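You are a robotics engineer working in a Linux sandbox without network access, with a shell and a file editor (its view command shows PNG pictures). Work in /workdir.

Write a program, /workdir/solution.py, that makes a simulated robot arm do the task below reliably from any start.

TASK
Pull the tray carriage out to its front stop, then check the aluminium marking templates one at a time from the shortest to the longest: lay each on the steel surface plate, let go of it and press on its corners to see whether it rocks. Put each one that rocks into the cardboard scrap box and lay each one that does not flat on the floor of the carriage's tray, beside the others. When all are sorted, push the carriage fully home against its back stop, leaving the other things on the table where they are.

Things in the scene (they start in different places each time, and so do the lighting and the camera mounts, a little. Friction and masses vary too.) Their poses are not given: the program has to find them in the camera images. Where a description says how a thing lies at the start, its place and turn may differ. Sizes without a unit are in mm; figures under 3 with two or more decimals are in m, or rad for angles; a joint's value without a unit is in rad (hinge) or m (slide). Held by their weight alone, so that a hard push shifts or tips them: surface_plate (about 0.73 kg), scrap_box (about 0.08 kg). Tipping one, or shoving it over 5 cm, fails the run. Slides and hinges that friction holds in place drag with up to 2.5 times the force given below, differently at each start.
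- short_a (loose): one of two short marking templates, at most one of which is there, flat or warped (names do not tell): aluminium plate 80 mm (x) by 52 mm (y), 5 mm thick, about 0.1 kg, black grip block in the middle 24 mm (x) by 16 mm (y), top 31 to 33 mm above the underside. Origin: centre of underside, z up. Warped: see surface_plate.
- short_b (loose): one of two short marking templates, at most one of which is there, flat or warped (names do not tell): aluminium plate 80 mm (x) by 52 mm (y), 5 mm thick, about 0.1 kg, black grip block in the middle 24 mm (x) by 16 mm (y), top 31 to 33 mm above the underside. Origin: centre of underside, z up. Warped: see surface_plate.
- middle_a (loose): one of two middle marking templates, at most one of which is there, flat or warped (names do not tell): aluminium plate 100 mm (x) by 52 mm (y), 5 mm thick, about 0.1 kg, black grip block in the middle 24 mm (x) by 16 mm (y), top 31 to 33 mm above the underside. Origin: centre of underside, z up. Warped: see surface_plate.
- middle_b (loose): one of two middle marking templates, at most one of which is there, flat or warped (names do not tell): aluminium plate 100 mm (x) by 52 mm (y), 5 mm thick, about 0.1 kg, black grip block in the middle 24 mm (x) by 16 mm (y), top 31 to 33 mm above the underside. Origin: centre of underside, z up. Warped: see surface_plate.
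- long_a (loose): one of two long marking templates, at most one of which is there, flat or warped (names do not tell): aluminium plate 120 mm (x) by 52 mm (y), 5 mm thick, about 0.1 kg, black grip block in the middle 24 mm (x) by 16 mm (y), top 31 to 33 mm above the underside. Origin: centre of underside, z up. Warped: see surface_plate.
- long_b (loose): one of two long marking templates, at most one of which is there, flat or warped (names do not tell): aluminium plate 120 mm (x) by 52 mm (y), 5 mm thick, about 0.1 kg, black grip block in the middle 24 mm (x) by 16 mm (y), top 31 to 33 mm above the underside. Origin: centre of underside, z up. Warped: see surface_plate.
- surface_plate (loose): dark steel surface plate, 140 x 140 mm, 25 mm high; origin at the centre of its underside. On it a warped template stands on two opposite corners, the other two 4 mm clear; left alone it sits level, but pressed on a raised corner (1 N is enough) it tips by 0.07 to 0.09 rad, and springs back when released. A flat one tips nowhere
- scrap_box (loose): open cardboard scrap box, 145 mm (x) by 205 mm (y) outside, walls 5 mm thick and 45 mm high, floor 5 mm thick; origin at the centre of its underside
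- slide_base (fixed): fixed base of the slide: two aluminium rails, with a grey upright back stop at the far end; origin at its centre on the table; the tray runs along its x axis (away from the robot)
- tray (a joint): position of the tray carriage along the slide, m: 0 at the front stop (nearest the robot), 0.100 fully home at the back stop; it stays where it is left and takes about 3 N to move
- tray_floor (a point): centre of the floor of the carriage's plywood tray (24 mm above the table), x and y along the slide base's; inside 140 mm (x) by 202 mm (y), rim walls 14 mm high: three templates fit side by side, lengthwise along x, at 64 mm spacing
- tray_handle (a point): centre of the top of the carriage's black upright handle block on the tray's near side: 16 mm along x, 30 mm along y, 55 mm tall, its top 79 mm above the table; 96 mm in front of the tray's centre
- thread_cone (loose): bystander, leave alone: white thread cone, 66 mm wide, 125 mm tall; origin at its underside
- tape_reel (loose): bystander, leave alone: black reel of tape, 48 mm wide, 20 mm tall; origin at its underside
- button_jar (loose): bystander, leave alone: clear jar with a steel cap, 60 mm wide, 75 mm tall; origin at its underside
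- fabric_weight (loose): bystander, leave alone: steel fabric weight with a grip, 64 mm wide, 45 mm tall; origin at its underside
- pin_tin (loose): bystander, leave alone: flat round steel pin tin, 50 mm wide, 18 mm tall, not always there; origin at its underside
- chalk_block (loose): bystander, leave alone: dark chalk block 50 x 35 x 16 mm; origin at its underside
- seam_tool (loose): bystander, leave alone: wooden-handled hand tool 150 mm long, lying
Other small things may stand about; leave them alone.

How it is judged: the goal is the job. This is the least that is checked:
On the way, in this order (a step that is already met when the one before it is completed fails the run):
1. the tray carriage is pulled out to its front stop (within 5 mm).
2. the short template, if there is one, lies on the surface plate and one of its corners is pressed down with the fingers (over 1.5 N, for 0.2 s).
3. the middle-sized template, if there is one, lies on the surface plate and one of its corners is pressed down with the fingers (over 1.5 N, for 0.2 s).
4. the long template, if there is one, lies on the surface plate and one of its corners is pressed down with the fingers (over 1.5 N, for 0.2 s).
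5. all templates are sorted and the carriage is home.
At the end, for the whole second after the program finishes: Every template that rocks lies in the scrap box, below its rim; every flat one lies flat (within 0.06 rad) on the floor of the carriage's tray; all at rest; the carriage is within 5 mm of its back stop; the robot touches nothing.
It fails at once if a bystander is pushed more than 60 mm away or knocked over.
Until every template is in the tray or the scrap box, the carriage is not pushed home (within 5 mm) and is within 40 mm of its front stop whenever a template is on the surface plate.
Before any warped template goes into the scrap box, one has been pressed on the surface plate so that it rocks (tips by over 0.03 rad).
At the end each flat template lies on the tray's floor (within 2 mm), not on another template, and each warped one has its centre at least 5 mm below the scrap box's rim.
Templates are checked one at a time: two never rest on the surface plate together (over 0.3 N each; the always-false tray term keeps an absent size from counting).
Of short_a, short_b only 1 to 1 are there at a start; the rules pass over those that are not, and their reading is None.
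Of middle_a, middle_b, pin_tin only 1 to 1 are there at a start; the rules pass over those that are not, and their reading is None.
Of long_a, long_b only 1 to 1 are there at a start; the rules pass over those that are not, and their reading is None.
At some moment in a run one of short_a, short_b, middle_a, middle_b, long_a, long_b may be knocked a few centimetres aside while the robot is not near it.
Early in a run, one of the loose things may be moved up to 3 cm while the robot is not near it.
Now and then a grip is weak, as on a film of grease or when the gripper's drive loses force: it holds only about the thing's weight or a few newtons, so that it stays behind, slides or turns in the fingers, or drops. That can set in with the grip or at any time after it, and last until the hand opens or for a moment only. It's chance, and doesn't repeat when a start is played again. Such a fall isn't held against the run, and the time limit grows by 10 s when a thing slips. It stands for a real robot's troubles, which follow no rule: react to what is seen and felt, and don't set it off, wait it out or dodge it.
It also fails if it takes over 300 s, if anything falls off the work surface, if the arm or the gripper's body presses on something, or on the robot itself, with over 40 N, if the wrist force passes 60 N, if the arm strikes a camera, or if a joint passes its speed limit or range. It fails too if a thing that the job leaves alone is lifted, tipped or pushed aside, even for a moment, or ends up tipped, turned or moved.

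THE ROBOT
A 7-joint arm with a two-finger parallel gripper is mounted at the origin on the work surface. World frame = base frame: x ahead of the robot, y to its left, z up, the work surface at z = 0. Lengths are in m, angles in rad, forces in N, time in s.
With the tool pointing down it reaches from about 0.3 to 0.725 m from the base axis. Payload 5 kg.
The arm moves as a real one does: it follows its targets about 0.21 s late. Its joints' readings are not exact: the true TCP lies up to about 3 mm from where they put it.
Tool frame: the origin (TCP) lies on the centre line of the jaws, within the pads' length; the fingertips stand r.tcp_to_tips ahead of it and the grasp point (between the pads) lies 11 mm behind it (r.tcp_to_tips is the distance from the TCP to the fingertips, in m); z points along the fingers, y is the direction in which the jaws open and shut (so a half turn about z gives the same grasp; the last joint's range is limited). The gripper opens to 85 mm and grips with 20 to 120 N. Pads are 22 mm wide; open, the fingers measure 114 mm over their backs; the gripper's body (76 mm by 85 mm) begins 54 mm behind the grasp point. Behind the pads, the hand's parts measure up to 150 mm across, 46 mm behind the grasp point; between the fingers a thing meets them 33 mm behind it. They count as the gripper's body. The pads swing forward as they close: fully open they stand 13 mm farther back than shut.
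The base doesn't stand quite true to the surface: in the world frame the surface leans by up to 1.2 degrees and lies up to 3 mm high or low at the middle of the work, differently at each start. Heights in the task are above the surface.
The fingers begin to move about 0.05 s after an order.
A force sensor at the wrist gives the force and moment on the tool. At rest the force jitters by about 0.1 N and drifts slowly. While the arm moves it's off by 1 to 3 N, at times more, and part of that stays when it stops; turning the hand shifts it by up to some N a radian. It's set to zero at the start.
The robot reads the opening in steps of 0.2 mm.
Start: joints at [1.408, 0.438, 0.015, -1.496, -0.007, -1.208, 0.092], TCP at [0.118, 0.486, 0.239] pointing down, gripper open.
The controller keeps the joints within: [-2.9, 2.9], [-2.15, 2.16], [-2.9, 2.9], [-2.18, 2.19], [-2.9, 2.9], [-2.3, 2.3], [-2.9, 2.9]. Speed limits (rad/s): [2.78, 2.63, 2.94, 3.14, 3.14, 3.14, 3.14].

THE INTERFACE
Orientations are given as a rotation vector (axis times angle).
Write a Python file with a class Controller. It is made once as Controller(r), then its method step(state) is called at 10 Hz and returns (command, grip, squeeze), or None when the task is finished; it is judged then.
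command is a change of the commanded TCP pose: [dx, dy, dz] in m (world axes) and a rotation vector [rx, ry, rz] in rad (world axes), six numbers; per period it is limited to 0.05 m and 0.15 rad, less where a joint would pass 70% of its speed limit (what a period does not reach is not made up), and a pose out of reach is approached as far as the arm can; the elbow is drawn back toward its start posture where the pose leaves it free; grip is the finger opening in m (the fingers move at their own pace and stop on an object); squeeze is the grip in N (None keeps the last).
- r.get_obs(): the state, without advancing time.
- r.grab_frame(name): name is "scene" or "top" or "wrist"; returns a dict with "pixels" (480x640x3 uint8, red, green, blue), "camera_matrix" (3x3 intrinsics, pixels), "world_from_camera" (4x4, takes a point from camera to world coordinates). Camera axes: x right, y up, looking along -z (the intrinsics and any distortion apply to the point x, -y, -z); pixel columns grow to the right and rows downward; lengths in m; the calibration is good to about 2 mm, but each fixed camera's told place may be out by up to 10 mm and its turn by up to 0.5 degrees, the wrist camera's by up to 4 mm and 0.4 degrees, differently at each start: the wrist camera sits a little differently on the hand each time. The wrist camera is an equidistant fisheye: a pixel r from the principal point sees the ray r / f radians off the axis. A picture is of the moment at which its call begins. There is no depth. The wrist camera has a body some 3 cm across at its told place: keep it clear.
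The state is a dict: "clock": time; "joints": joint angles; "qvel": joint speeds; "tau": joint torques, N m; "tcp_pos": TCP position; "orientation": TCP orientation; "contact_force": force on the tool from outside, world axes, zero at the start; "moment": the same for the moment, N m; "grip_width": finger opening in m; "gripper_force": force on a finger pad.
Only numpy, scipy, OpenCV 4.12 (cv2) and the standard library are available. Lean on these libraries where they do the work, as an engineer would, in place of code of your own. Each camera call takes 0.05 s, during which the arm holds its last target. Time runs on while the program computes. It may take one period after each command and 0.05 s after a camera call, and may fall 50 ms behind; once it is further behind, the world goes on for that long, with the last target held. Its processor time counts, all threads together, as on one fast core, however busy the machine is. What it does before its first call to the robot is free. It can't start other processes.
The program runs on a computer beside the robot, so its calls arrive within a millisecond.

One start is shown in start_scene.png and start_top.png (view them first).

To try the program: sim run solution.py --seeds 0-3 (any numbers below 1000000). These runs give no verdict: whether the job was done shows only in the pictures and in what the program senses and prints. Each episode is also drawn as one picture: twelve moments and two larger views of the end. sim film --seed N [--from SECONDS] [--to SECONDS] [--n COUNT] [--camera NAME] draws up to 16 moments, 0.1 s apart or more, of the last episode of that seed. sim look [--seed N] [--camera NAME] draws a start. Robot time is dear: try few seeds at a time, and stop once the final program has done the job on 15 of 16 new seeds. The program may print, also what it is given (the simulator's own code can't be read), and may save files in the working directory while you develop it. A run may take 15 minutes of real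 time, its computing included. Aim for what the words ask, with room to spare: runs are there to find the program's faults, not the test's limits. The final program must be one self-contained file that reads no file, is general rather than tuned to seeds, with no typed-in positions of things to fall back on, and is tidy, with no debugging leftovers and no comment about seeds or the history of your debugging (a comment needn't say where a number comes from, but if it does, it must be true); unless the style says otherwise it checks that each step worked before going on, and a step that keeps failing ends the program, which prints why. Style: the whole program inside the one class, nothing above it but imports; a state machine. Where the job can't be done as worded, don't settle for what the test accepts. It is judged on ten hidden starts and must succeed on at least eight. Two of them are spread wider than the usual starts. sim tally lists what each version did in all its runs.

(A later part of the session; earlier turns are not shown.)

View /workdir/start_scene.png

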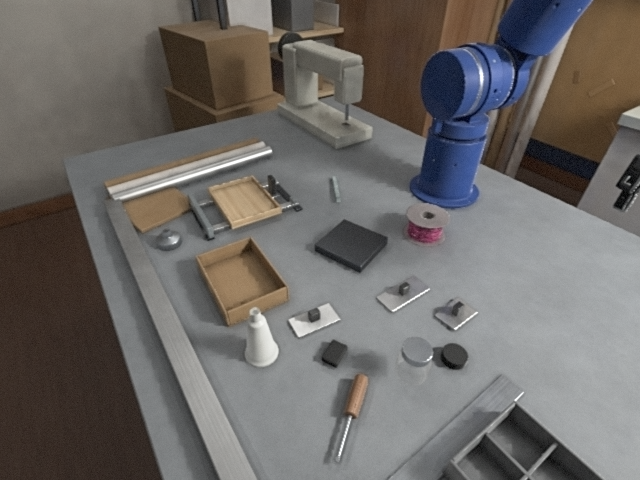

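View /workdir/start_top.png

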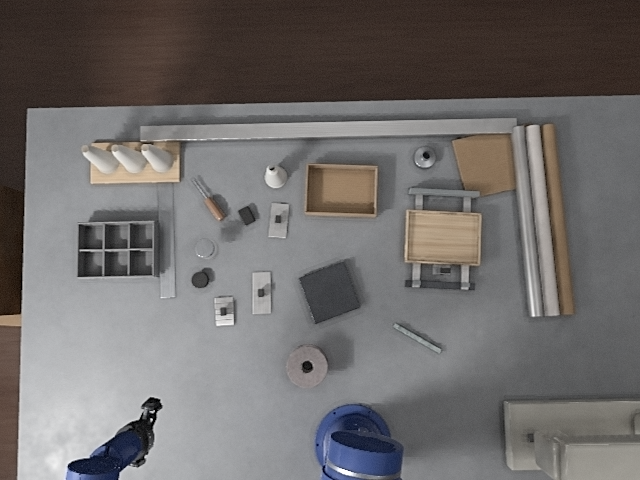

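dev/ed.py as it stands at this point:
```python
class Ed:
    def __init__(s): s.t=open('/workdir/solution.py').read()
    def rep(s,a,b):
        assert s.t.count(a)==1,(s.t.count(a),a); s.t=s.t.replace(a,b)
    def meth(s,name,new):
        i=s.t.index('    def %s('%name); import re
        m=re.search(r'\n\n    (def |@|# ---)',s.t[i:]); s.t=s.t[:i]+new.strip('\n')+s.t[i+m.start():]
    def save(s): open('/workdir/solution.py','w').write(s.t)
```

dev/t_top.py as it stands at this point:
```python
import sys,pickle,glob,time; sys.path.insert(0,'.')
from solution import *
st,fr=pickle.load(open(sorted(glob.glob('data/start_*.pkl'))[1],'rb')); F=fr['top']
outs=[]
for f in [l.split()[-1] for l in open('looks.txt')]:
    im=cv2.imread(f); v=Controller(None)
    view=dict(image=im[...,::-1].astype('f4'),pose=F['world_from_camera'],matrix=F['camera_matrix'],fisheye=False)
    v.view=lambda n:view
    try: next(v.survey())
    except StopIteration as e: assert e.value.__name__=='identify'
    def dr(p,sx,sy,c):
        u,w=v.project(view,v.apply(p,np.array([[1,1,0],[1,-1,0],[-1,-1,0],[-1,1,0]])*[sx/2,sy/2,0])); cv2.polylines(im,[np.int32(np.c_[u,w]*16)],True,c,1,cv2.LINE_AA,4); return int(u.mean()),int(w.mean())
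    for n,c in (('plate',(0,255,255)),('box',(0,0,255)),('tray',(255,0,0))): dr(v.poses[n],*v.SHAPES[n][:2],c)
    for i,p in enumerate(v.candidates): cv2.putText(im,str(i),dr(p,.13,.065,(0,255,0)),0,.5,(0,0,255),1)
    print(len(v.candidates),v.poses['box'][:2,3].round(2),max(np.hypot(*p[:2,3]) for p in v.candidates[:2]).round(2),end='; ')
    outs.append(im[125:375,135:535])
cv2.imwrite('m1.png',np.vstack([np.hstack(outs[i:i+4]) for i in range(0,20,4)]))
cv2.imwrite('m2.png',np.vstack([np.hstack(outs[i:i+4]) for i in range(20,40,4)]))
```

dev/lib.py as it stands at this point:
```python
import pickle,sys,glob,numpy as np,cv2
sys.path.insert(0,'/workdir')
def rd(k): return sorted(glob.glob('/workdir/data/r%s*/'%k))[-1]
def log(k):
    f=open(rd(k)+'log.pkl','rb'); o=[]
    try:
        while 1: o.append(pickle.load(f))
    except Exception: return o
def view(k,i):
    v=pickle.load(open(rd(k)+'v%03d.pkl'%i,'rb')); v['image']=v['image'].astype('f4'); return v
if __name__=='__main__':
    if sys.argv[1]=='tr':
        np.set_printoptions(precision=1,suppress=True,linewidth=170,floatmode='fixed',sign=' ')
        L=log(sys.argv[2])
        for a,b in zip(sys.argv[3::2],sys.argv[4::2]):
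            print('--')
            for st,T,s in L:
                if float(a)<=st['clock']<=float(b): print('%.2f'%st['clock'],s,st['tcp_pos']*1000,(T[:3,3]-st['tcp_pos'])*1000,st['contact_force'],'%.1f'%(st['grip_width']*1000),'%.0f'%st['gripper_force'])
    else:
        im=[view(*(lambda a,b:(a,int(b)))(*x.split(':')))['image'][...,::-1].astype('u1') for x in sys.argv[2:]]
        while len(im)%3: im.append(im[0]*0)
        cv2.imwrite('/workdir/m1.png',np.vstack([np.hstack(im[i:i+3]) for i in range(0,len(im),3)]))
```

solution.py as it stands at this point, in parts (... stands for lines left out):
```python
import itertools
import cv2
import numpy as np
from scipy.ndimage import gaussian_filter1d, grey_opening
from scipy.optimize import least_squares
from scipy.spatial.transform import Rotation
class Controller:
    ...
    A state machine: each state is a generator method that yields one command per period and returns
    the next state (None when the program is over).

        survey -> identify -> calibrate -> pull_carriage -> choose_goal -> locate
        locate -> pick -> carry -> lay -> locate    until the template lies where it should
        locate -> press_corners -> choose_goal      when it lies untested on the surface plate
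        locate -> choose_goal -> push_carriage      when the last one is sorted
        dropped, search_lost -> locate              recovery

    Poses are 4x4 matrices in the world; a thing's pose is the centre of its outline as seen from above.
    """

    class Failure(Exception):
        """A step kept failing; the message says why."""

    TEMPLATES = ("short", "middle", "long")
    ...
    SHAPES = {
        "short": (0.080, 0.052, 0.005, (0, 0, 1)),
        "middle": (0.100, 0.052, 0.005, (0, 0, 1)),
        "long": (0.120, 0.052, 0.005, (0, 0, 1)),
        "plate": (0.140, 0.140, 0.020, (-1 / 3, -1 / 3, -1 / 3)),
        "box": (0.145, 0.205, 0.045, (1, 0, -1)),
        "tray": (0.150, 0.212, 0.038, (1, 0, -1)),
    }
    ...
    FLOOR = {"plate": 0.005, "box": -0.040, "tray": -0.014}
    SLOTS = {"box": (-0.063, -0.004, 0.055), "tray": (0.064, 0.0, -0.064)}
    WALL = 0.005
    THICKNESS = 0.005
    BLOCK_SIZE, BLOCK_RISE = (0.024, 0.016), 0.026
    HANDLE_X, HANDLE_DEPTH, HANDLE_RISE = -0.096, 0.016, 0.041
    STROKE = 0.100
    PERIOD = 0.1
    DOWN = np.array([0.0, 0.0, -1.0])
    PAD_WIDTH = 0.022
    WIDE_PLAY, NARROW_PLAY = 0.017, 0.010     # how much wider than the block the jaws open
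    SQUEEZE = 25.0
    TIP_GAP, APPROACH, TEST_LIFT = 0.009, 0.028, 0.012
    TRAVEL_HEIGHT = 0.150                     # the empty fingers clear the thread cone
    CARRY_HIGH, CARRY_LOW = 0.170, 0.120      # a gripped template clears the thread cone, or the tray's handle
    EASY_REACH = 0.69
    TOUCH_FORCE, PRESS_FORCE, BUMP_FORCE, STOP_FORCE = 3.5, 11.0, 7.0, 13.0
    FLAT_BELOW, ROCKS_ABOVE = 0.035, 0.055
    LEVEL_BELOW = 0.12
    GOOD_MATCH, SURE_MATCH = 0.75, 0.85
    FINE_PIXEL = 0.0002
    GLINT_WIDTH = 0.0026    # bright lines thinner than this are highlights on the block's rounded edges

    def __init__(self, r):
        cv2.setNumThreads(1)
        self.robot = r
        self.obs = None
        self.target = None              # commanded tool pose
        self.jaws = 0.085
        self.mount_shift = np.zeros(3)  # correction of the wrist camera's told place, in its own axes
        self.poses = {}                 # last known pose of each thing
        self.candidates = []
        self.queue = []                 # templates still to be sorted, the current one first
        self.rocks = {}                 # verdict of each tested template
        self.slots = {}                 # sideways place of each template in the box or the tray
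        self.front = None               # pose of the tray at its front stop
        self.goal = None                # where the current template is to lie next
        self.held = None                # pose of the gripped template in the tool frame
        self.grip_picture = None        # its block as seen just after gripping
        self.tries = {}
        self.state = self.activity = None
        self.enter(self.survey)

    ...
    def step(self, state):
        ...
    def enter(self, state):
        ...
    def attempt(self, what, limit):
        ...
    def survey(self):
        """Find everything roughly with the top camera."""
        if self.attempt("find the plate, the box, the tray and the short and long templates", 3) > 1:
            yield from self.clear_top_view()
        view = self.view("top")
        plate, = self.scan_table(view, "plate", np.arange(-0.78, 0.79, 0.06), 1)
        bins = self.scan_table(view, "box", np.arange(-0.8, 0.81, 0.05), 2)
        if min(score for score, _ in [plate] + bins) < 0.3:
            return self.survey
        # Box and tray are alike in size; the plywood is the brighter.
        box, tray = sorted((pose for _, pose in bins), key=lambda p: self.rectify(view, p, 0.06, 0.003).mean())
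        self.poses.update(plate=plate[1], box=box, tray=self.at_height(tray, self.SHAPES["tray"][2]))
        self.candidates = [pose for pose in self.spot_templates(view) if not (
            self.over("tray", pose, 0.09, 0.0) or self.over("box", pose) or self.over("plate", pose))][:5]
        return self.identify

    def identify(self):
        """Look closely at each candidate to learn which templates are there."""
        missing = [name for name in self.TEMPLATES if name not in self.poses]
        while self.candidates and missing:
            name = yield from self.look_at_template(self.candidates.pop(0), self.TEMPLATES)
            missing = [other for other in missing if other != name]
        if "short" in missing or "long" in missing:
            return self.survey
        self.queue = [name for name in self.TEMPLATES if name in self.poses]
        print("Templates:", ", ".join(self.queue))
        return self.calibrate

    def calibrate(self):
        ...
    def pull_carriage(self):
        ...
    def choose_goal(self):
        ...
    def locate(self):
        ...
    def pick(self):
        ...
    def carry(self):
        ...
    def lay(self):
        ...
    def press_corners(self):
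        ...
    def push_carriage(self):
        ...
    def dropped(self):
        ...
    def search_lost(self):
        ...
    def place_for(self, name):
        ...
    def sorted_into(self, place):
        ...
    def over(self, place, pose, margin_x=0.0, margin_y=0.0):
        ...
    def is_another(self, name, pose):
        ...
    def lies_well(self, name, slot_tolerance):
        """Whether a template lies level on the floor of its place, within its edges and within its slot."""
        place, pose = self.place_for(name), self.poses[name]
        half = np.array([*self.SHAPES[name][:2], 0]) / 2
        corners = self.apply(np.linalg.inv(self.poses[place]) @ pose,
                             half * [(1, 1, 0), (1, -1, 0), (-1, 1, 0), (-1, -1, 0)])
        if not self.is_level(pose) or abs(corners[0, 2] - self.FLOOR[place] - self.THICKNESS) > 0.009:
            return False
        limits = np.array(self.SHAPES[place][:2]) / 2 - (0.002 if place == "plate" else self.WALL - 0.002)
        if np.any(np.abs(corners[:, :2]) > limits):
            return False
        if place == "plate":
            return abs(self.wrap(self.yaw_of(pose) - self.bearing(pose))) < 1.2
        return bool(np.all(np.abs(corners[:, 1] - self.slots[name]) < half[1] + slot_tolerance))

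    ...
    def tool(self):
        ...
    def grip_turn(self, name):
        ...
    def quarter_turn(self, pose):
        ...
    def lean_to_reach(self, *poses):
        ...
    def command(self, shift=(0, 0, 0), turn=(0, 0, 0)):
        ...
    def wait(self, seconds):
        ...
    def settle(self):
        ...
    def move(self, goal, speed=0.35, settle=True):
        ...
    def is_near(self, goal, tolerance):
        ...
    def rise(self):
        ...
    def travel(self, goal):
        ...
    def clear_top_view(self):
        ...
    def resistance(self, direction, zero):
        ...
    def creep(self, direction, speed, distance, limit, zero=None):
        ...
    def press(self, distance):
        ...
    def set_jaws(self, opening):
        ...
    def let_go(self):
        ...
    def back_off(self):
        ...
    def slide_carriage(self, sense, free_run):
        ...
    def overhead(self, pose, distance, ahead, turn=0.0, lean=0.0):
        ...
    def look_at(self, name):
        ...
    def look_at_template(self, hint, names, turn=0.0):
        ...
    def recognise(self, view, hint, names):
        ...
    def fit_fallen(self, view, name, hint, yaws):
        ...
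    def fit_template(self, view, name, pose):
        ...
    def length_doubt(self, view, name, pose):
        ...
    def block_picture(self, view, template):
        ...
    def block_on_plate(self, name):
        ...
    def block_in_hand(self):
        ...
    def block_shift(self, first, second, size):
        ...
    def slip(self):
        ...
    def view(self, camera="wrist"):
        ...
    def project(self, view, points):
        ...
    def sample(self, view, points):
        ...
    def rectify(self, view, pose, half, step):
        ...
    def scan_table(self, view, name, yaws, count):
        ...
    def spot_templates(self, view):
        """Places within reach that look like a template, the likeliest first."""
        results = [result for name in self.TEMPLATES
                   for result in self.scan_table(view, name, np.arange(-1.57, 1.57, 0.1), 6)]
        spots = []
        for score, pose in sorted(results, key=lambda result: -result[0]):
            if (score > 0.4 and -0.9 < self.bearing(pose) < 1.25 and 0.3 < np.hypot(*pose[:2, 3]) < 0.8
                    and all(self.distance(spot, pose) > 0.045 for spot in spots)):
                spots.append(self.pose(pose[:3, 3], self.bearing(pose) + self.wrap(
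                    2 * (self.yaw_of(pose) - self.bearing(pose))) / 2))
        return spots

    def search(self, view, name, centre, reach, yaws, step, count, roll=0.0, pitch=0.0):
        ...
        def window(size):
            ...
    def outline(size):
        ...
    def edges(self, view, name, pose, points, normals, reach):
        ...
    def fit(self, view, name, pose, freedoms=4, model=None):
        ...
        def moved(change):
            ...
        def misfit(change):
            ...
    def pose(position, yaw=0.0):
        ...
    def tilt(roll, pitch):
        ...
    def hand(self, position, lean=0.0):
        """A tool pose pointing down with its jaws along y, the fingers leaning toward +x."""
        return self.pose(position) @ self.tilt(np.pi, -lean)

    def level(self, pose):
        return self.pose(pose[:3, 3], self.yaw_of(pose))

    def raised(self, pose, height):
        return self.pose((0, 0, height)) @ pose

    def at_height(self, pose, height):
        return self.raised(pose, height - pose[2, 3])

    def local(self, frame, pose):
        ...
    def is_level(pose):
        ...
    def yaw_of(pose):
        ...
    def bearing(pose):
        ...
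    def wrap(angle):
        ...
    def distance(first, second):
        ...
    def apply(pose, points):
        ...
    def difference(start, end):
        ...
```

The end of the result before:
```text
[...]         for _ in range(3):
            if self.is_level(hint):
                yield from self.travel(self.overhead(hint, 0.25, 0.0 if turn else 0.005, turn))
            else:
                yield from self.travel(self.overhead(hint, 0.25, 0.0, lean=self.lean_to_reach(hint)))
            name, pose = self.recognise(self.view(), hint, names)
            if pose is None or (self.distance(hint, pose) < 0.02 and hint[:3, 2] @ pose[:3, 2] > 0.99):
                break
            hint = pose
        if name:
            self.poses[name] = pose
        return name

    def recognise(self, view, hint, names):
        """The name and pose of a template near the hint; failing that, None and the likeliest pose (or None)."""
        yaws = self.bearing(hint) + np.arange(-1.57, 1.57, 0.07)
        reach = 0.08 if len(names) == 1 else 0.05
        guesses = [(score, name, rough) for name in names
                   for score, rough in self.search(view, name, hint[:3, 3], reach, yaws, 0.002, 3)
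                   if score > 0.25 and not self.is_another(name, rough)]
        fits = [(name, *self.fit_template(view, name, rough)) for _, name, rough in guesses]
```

```bash
cd /workdir; python3 - <<'E'
import sys,re; sys.path.insert(0,'dev')
from ed import Ed
e=Ed()
e.rep('''            name = yield from self.look_at_template(self.candidates.pop(0), self.TEMPLATES)
''','''            spot = self.candidates.pop(0)
            name = yield from self.look_at_template(spot, self.TEMPLATES)
            if not name:
                name = yield from self.look_at_template(spot, self.TEMPLATES, self.quarter_turn(spot))
''')
e.rep('''        self.poses.update(plate=plate[1], box=box, tray=self.at_height(tray, self.SHAPES["tray"][2]))
''','''        self.poses["plate"] = self.facing_outward(plate[1], 4)
        self.poses["box"] = box
        self.poses["tray"] = self.at_height(tray, self.SHAPES["tray"][2])
''')
e.rep('''                spots.append(self.pose(pose[:3, 3], self.bearing(pose) + self.wrap(
                    2 * (self.yaw_of(pose) - self.bearing(pose))) / 2))
''','''                spots.append(self.facing_outward(pose, 2))
''')
e.rep('''    def raised(self''','''    def facing_outward(self, pose, symmetry):
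        """Of the level poses that look alike for a shape of this symmetry, the one with x most away from the base."""
        bearing = self.bearing(pose)
        return self.pose(pose[:3, 3], bearing + self.wrap(symmetry * (self.yaw_of(pose) - bearing)) / symmetry)

    def raised(self''')
e.rep('''        if place == "plate":
            return abs(self.wrap(self.yaw_of(pose) - self.bearing(pose))) < 1.2
        return bool(np.all(''','''        return place == "plate" or bool(np.all(''')
i=e.t.index('    SLOTS = '); j=e.t.index('    def __init__')
e.t=e.t[:i]+'''    # Sideways places of the templates, from the middle of the box or the tray, in the order of filling.
    SLOTS = {"box": (-0.063, -0.004, 0.055), "tray": (0.064, 0.0, -0.064)}
    WALL = 0.005                              # of the box and the tray
    THICKNESS = 0.005                         # of a template
    BLOCK_SIZE, BLOCK_RISE = (0.024, 0.016), 0.026
    HANDLE_X, HANDLE_DEPTH, HANDLE_RISE = -0.096, 0.016, 0.041    # from the tray's outline
    STROKE = 0.100

    PERIOD = 0.1
    DOWN = np.array([0.0, 0.0, -1.0])
    PAD_WIDTH = 0.022
    SQUEEZE = 25.0
    WIDE_PLAY, NARROW_PLAY = 0.017, 0.010     # how much wider than the block the jaws open
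    TIP_GAP = 0.009                           # from the fingertips to a gripped template's plate
    APPROACH, TEST_LIFT = 0.028, 0.012
    TRAVEL_HEIGHT = 0.150                     # the empty fingers clear the thread cone
    CARRY_HIGH, CARRY_LOW = 0.170, 0.120      # a gripped template clears the thread cone, or the tray's handle
    EASY_REACH = 0.69                         # farther out, the hand leans
    TOUCH_FORCE, PRESS_FORCE, BUMP_FORCE, STOP_FORCE = 3.5, 11.0, 7.0, 13.0

    FLAT_BELOW, ROCKS_ABOVE = 0.035, 0.055    # rad of tipping; between the two the test is repeated
    LEVEL_BELOW = 0.12                        # rad; a template that seems to lean less is taken as level
    GOOD_MATCH, SURE_MATCH = 0.75, 0.85       # asked of a level template and of a fallen one
    FINE_PIXEL = 0.0002
    GLINT_WIDTH = 0.0026                      # thinner bright lines are highlights on the block's rounded edges

'''+e.t[j:]
e.rep("        dropped, search_lost -> locate              recovery\n","        dropped -> choose_goal                      when a template leaves the fingers\n        locate -> search_lost -> locate             when it is not where it was expected\n")
e.save()
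E
awk 'length>120' solution.py; python3 dev/t_top.py >/dev/null && cp solution.py dev/final_a.py && sim run solution.py --seeds 1000-1003 2>&1 | grep -v "lies in"
```

```text
seed 1000: ran (150.32 s, 23.38 s of it while the program computed)
  peaks (forces smoothed over 0.04 s; joint_speed as a share of its limit): {'wrist_N': 21.42, 'joint_speed': 0.56}
  printed:
    Templates: short, middle, long
    The short template tips by 0.092 rad: it rocks
    Giving up in search_lost: could not find the short template in 3 tries
seed 1001: ran (224.77 s, 1.32 s of it while the program computed)
  peaks (forces smoothed over 0.04 s; joint_speed as a share of its limit): {'wrist_N': 24.49, 'joint_speed': 0.43}
  printed:
    Templates: short, middle, long
    The short template tips by 0.008 rad: it is flat
    The middle template tips by 0.007 rad: it is flat
    The long template tips by 0.007 rad: it is flat
    All templates are sorted and the carriage is home
seed 1002: ran (178.45 s, 2.7 s of it while the program computed)
  peaks (forces smoothed over 0.04 s; joint_speed as a share of its limit): {'wrist_N': 21.69, 'joint_speed': 0.39}
  printed:
    Templates: short, long
    The grip on the short template is weak or has slid; gripping it afresh
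    The short template tips by 0.092 rad: it rocks
    The long template tips by 0.084 rad: it rocks
    All templates are sorted and the carriage is home
seed 1003: ran (241.31 s, 1.31 s of it while the program computed)
  peaks (forces smoothed over 0.04 s; joint_speed as a share of its limit): {'wrist_N': 27.26, 'joint_speed': 0.39}
  printed:
    Templates: short, middle, long
    The grip on the short template is weak or has slid; gripping it afresh
    The grip on the short template is weak or has slid; gripping it afresh
    The short template tips by 0.015 rad: it is flat
    The middle template tips by 0.007 rad: it is flat
    The grip on the long template is weak or has slid; gripping it afresh
    The long template tips by 0.007 rad: it is flat
    All templates are sorted and the carriage is home
seed 1000 drawn, picture: /workdir/pics/film_37_1000.png
seed 1001 drawn, picture: /workdir/pics/film_37_1001.png
seed 1002 drawn, picture: /workdir/pics/film_37_1002.png
seed 1003 drawn, picture: /workdir/pics/film_37_1003.png
4 run
```

View /workdir/pics/film_37_1000.png

```bash
cd /workdir; f=$(sim film --seed 1000 --from 60 --to 90 --n 16 --camera wrist | awk '{print $NF}'); cp $f m1.png
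```

View /workdir/m1.png

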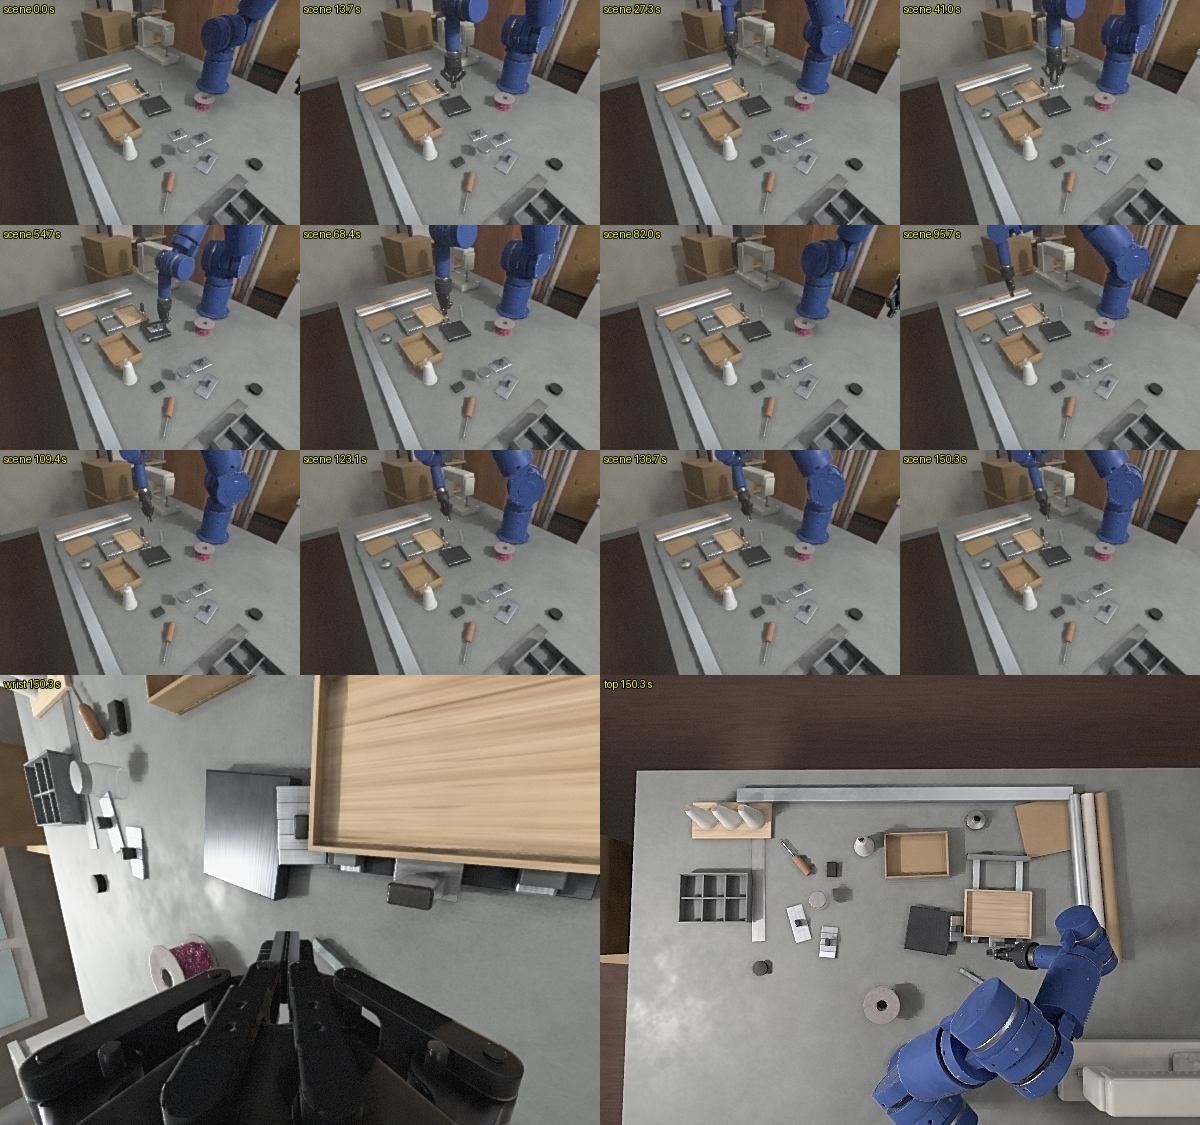

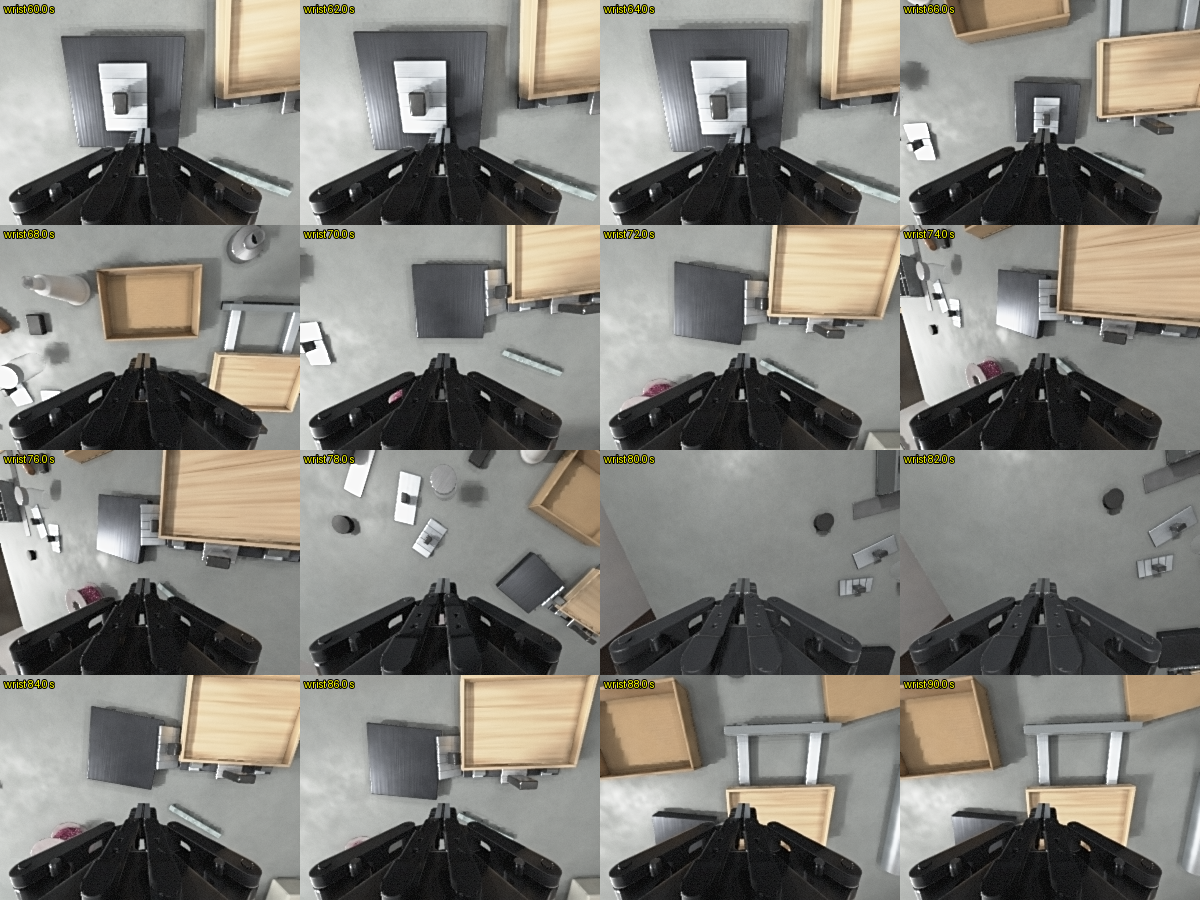

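```bash
cd /workdir; python3 - <<'E'
import sys; sys.path.insert(0,'dev')
from lib import *
import re
from solution import Controller
for d in sorted(glob.glob('data/r2*/')):
    last={};o=[];picked=set();cur=None
    for l in open(d+'ev.txt'):
        m=re.match(r'\s*([\d.]+)\s+(?:rec v\d+ .*-> |fit v\d+ )(short|middle|long|plate|box) \[(.*?)\]',l)
        if '== pick' in l and cur: last.pop(cur,None)
        if not m: continue
        t,n,p=float(m[1]),m[2],np.array(m[3].split(),float)
        if n in('short','middle','long'): cur=n
        if n in last and np.linalg.norm(p[:2]-last[n][1][:2])>.009: o.append('%s %.0f-%.0fs %.0fmm'%(n,last[n][0],t,1000*np.linalg.norm(p[:2]-last[n][1][:2])))
        last[n]=(t,p)
    print(d,o)
E
```

```text
data/r20825.058/ ['long 32-104s 37mm']
data/r20825.141/ ['short 4-34s 15mm']
data/r20825.146/ ['long 4-146s 55mm']
data/r21197.154/ []
data/r21197.214/ ['middle 4-100s 50mm']
data/r21357_033b/ ['short 65-93s 117mm']
data/r21357_8bfc/ []
data/r21358_c6d6/ []
data/r21584_1f7b/ ['short 72-92s 46mm']
data/r21584_6d6d/ ['middle 9-86s 39mm']
data/r21584_c388/ ['long 4-91s 27mm']
data/r21584_e128/ ['long 8-135s 37mm']
data/r21926_1f49/ ['short 53-77s 66mm']
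data/r21926_3c49/ ['short 4-35s 51mm']
data/r21926_5496/ ['middle 6-111s 45mm', 'plate 108-167s 17mm']
data/r21926_7710/ ['long 4-150s 55mm']
data/r22227_7881/ []
data/r22227_8736/ ['short 4-35s 51mm']
data/r22227_b69a/ ['middle 5-92s 44mm']
data/r22227_f325/ []
data/r22452_7c3d/ ['plate 34-90s 16mm', 'middle 6-93s 45mm']
data/r22452_7f39/ []
data/r22452_c126/ ['middle 14-88s 37mm']
data/r22452_d91c/ ['short 4-35s 51mm']
data/r22700_1c55/ ['long 4-104s 70mm']
data/r22700_8bd7/ ['short 52-71s 44mm']
data/r22700_a499/ ['middle 4-84s 49mm']
```

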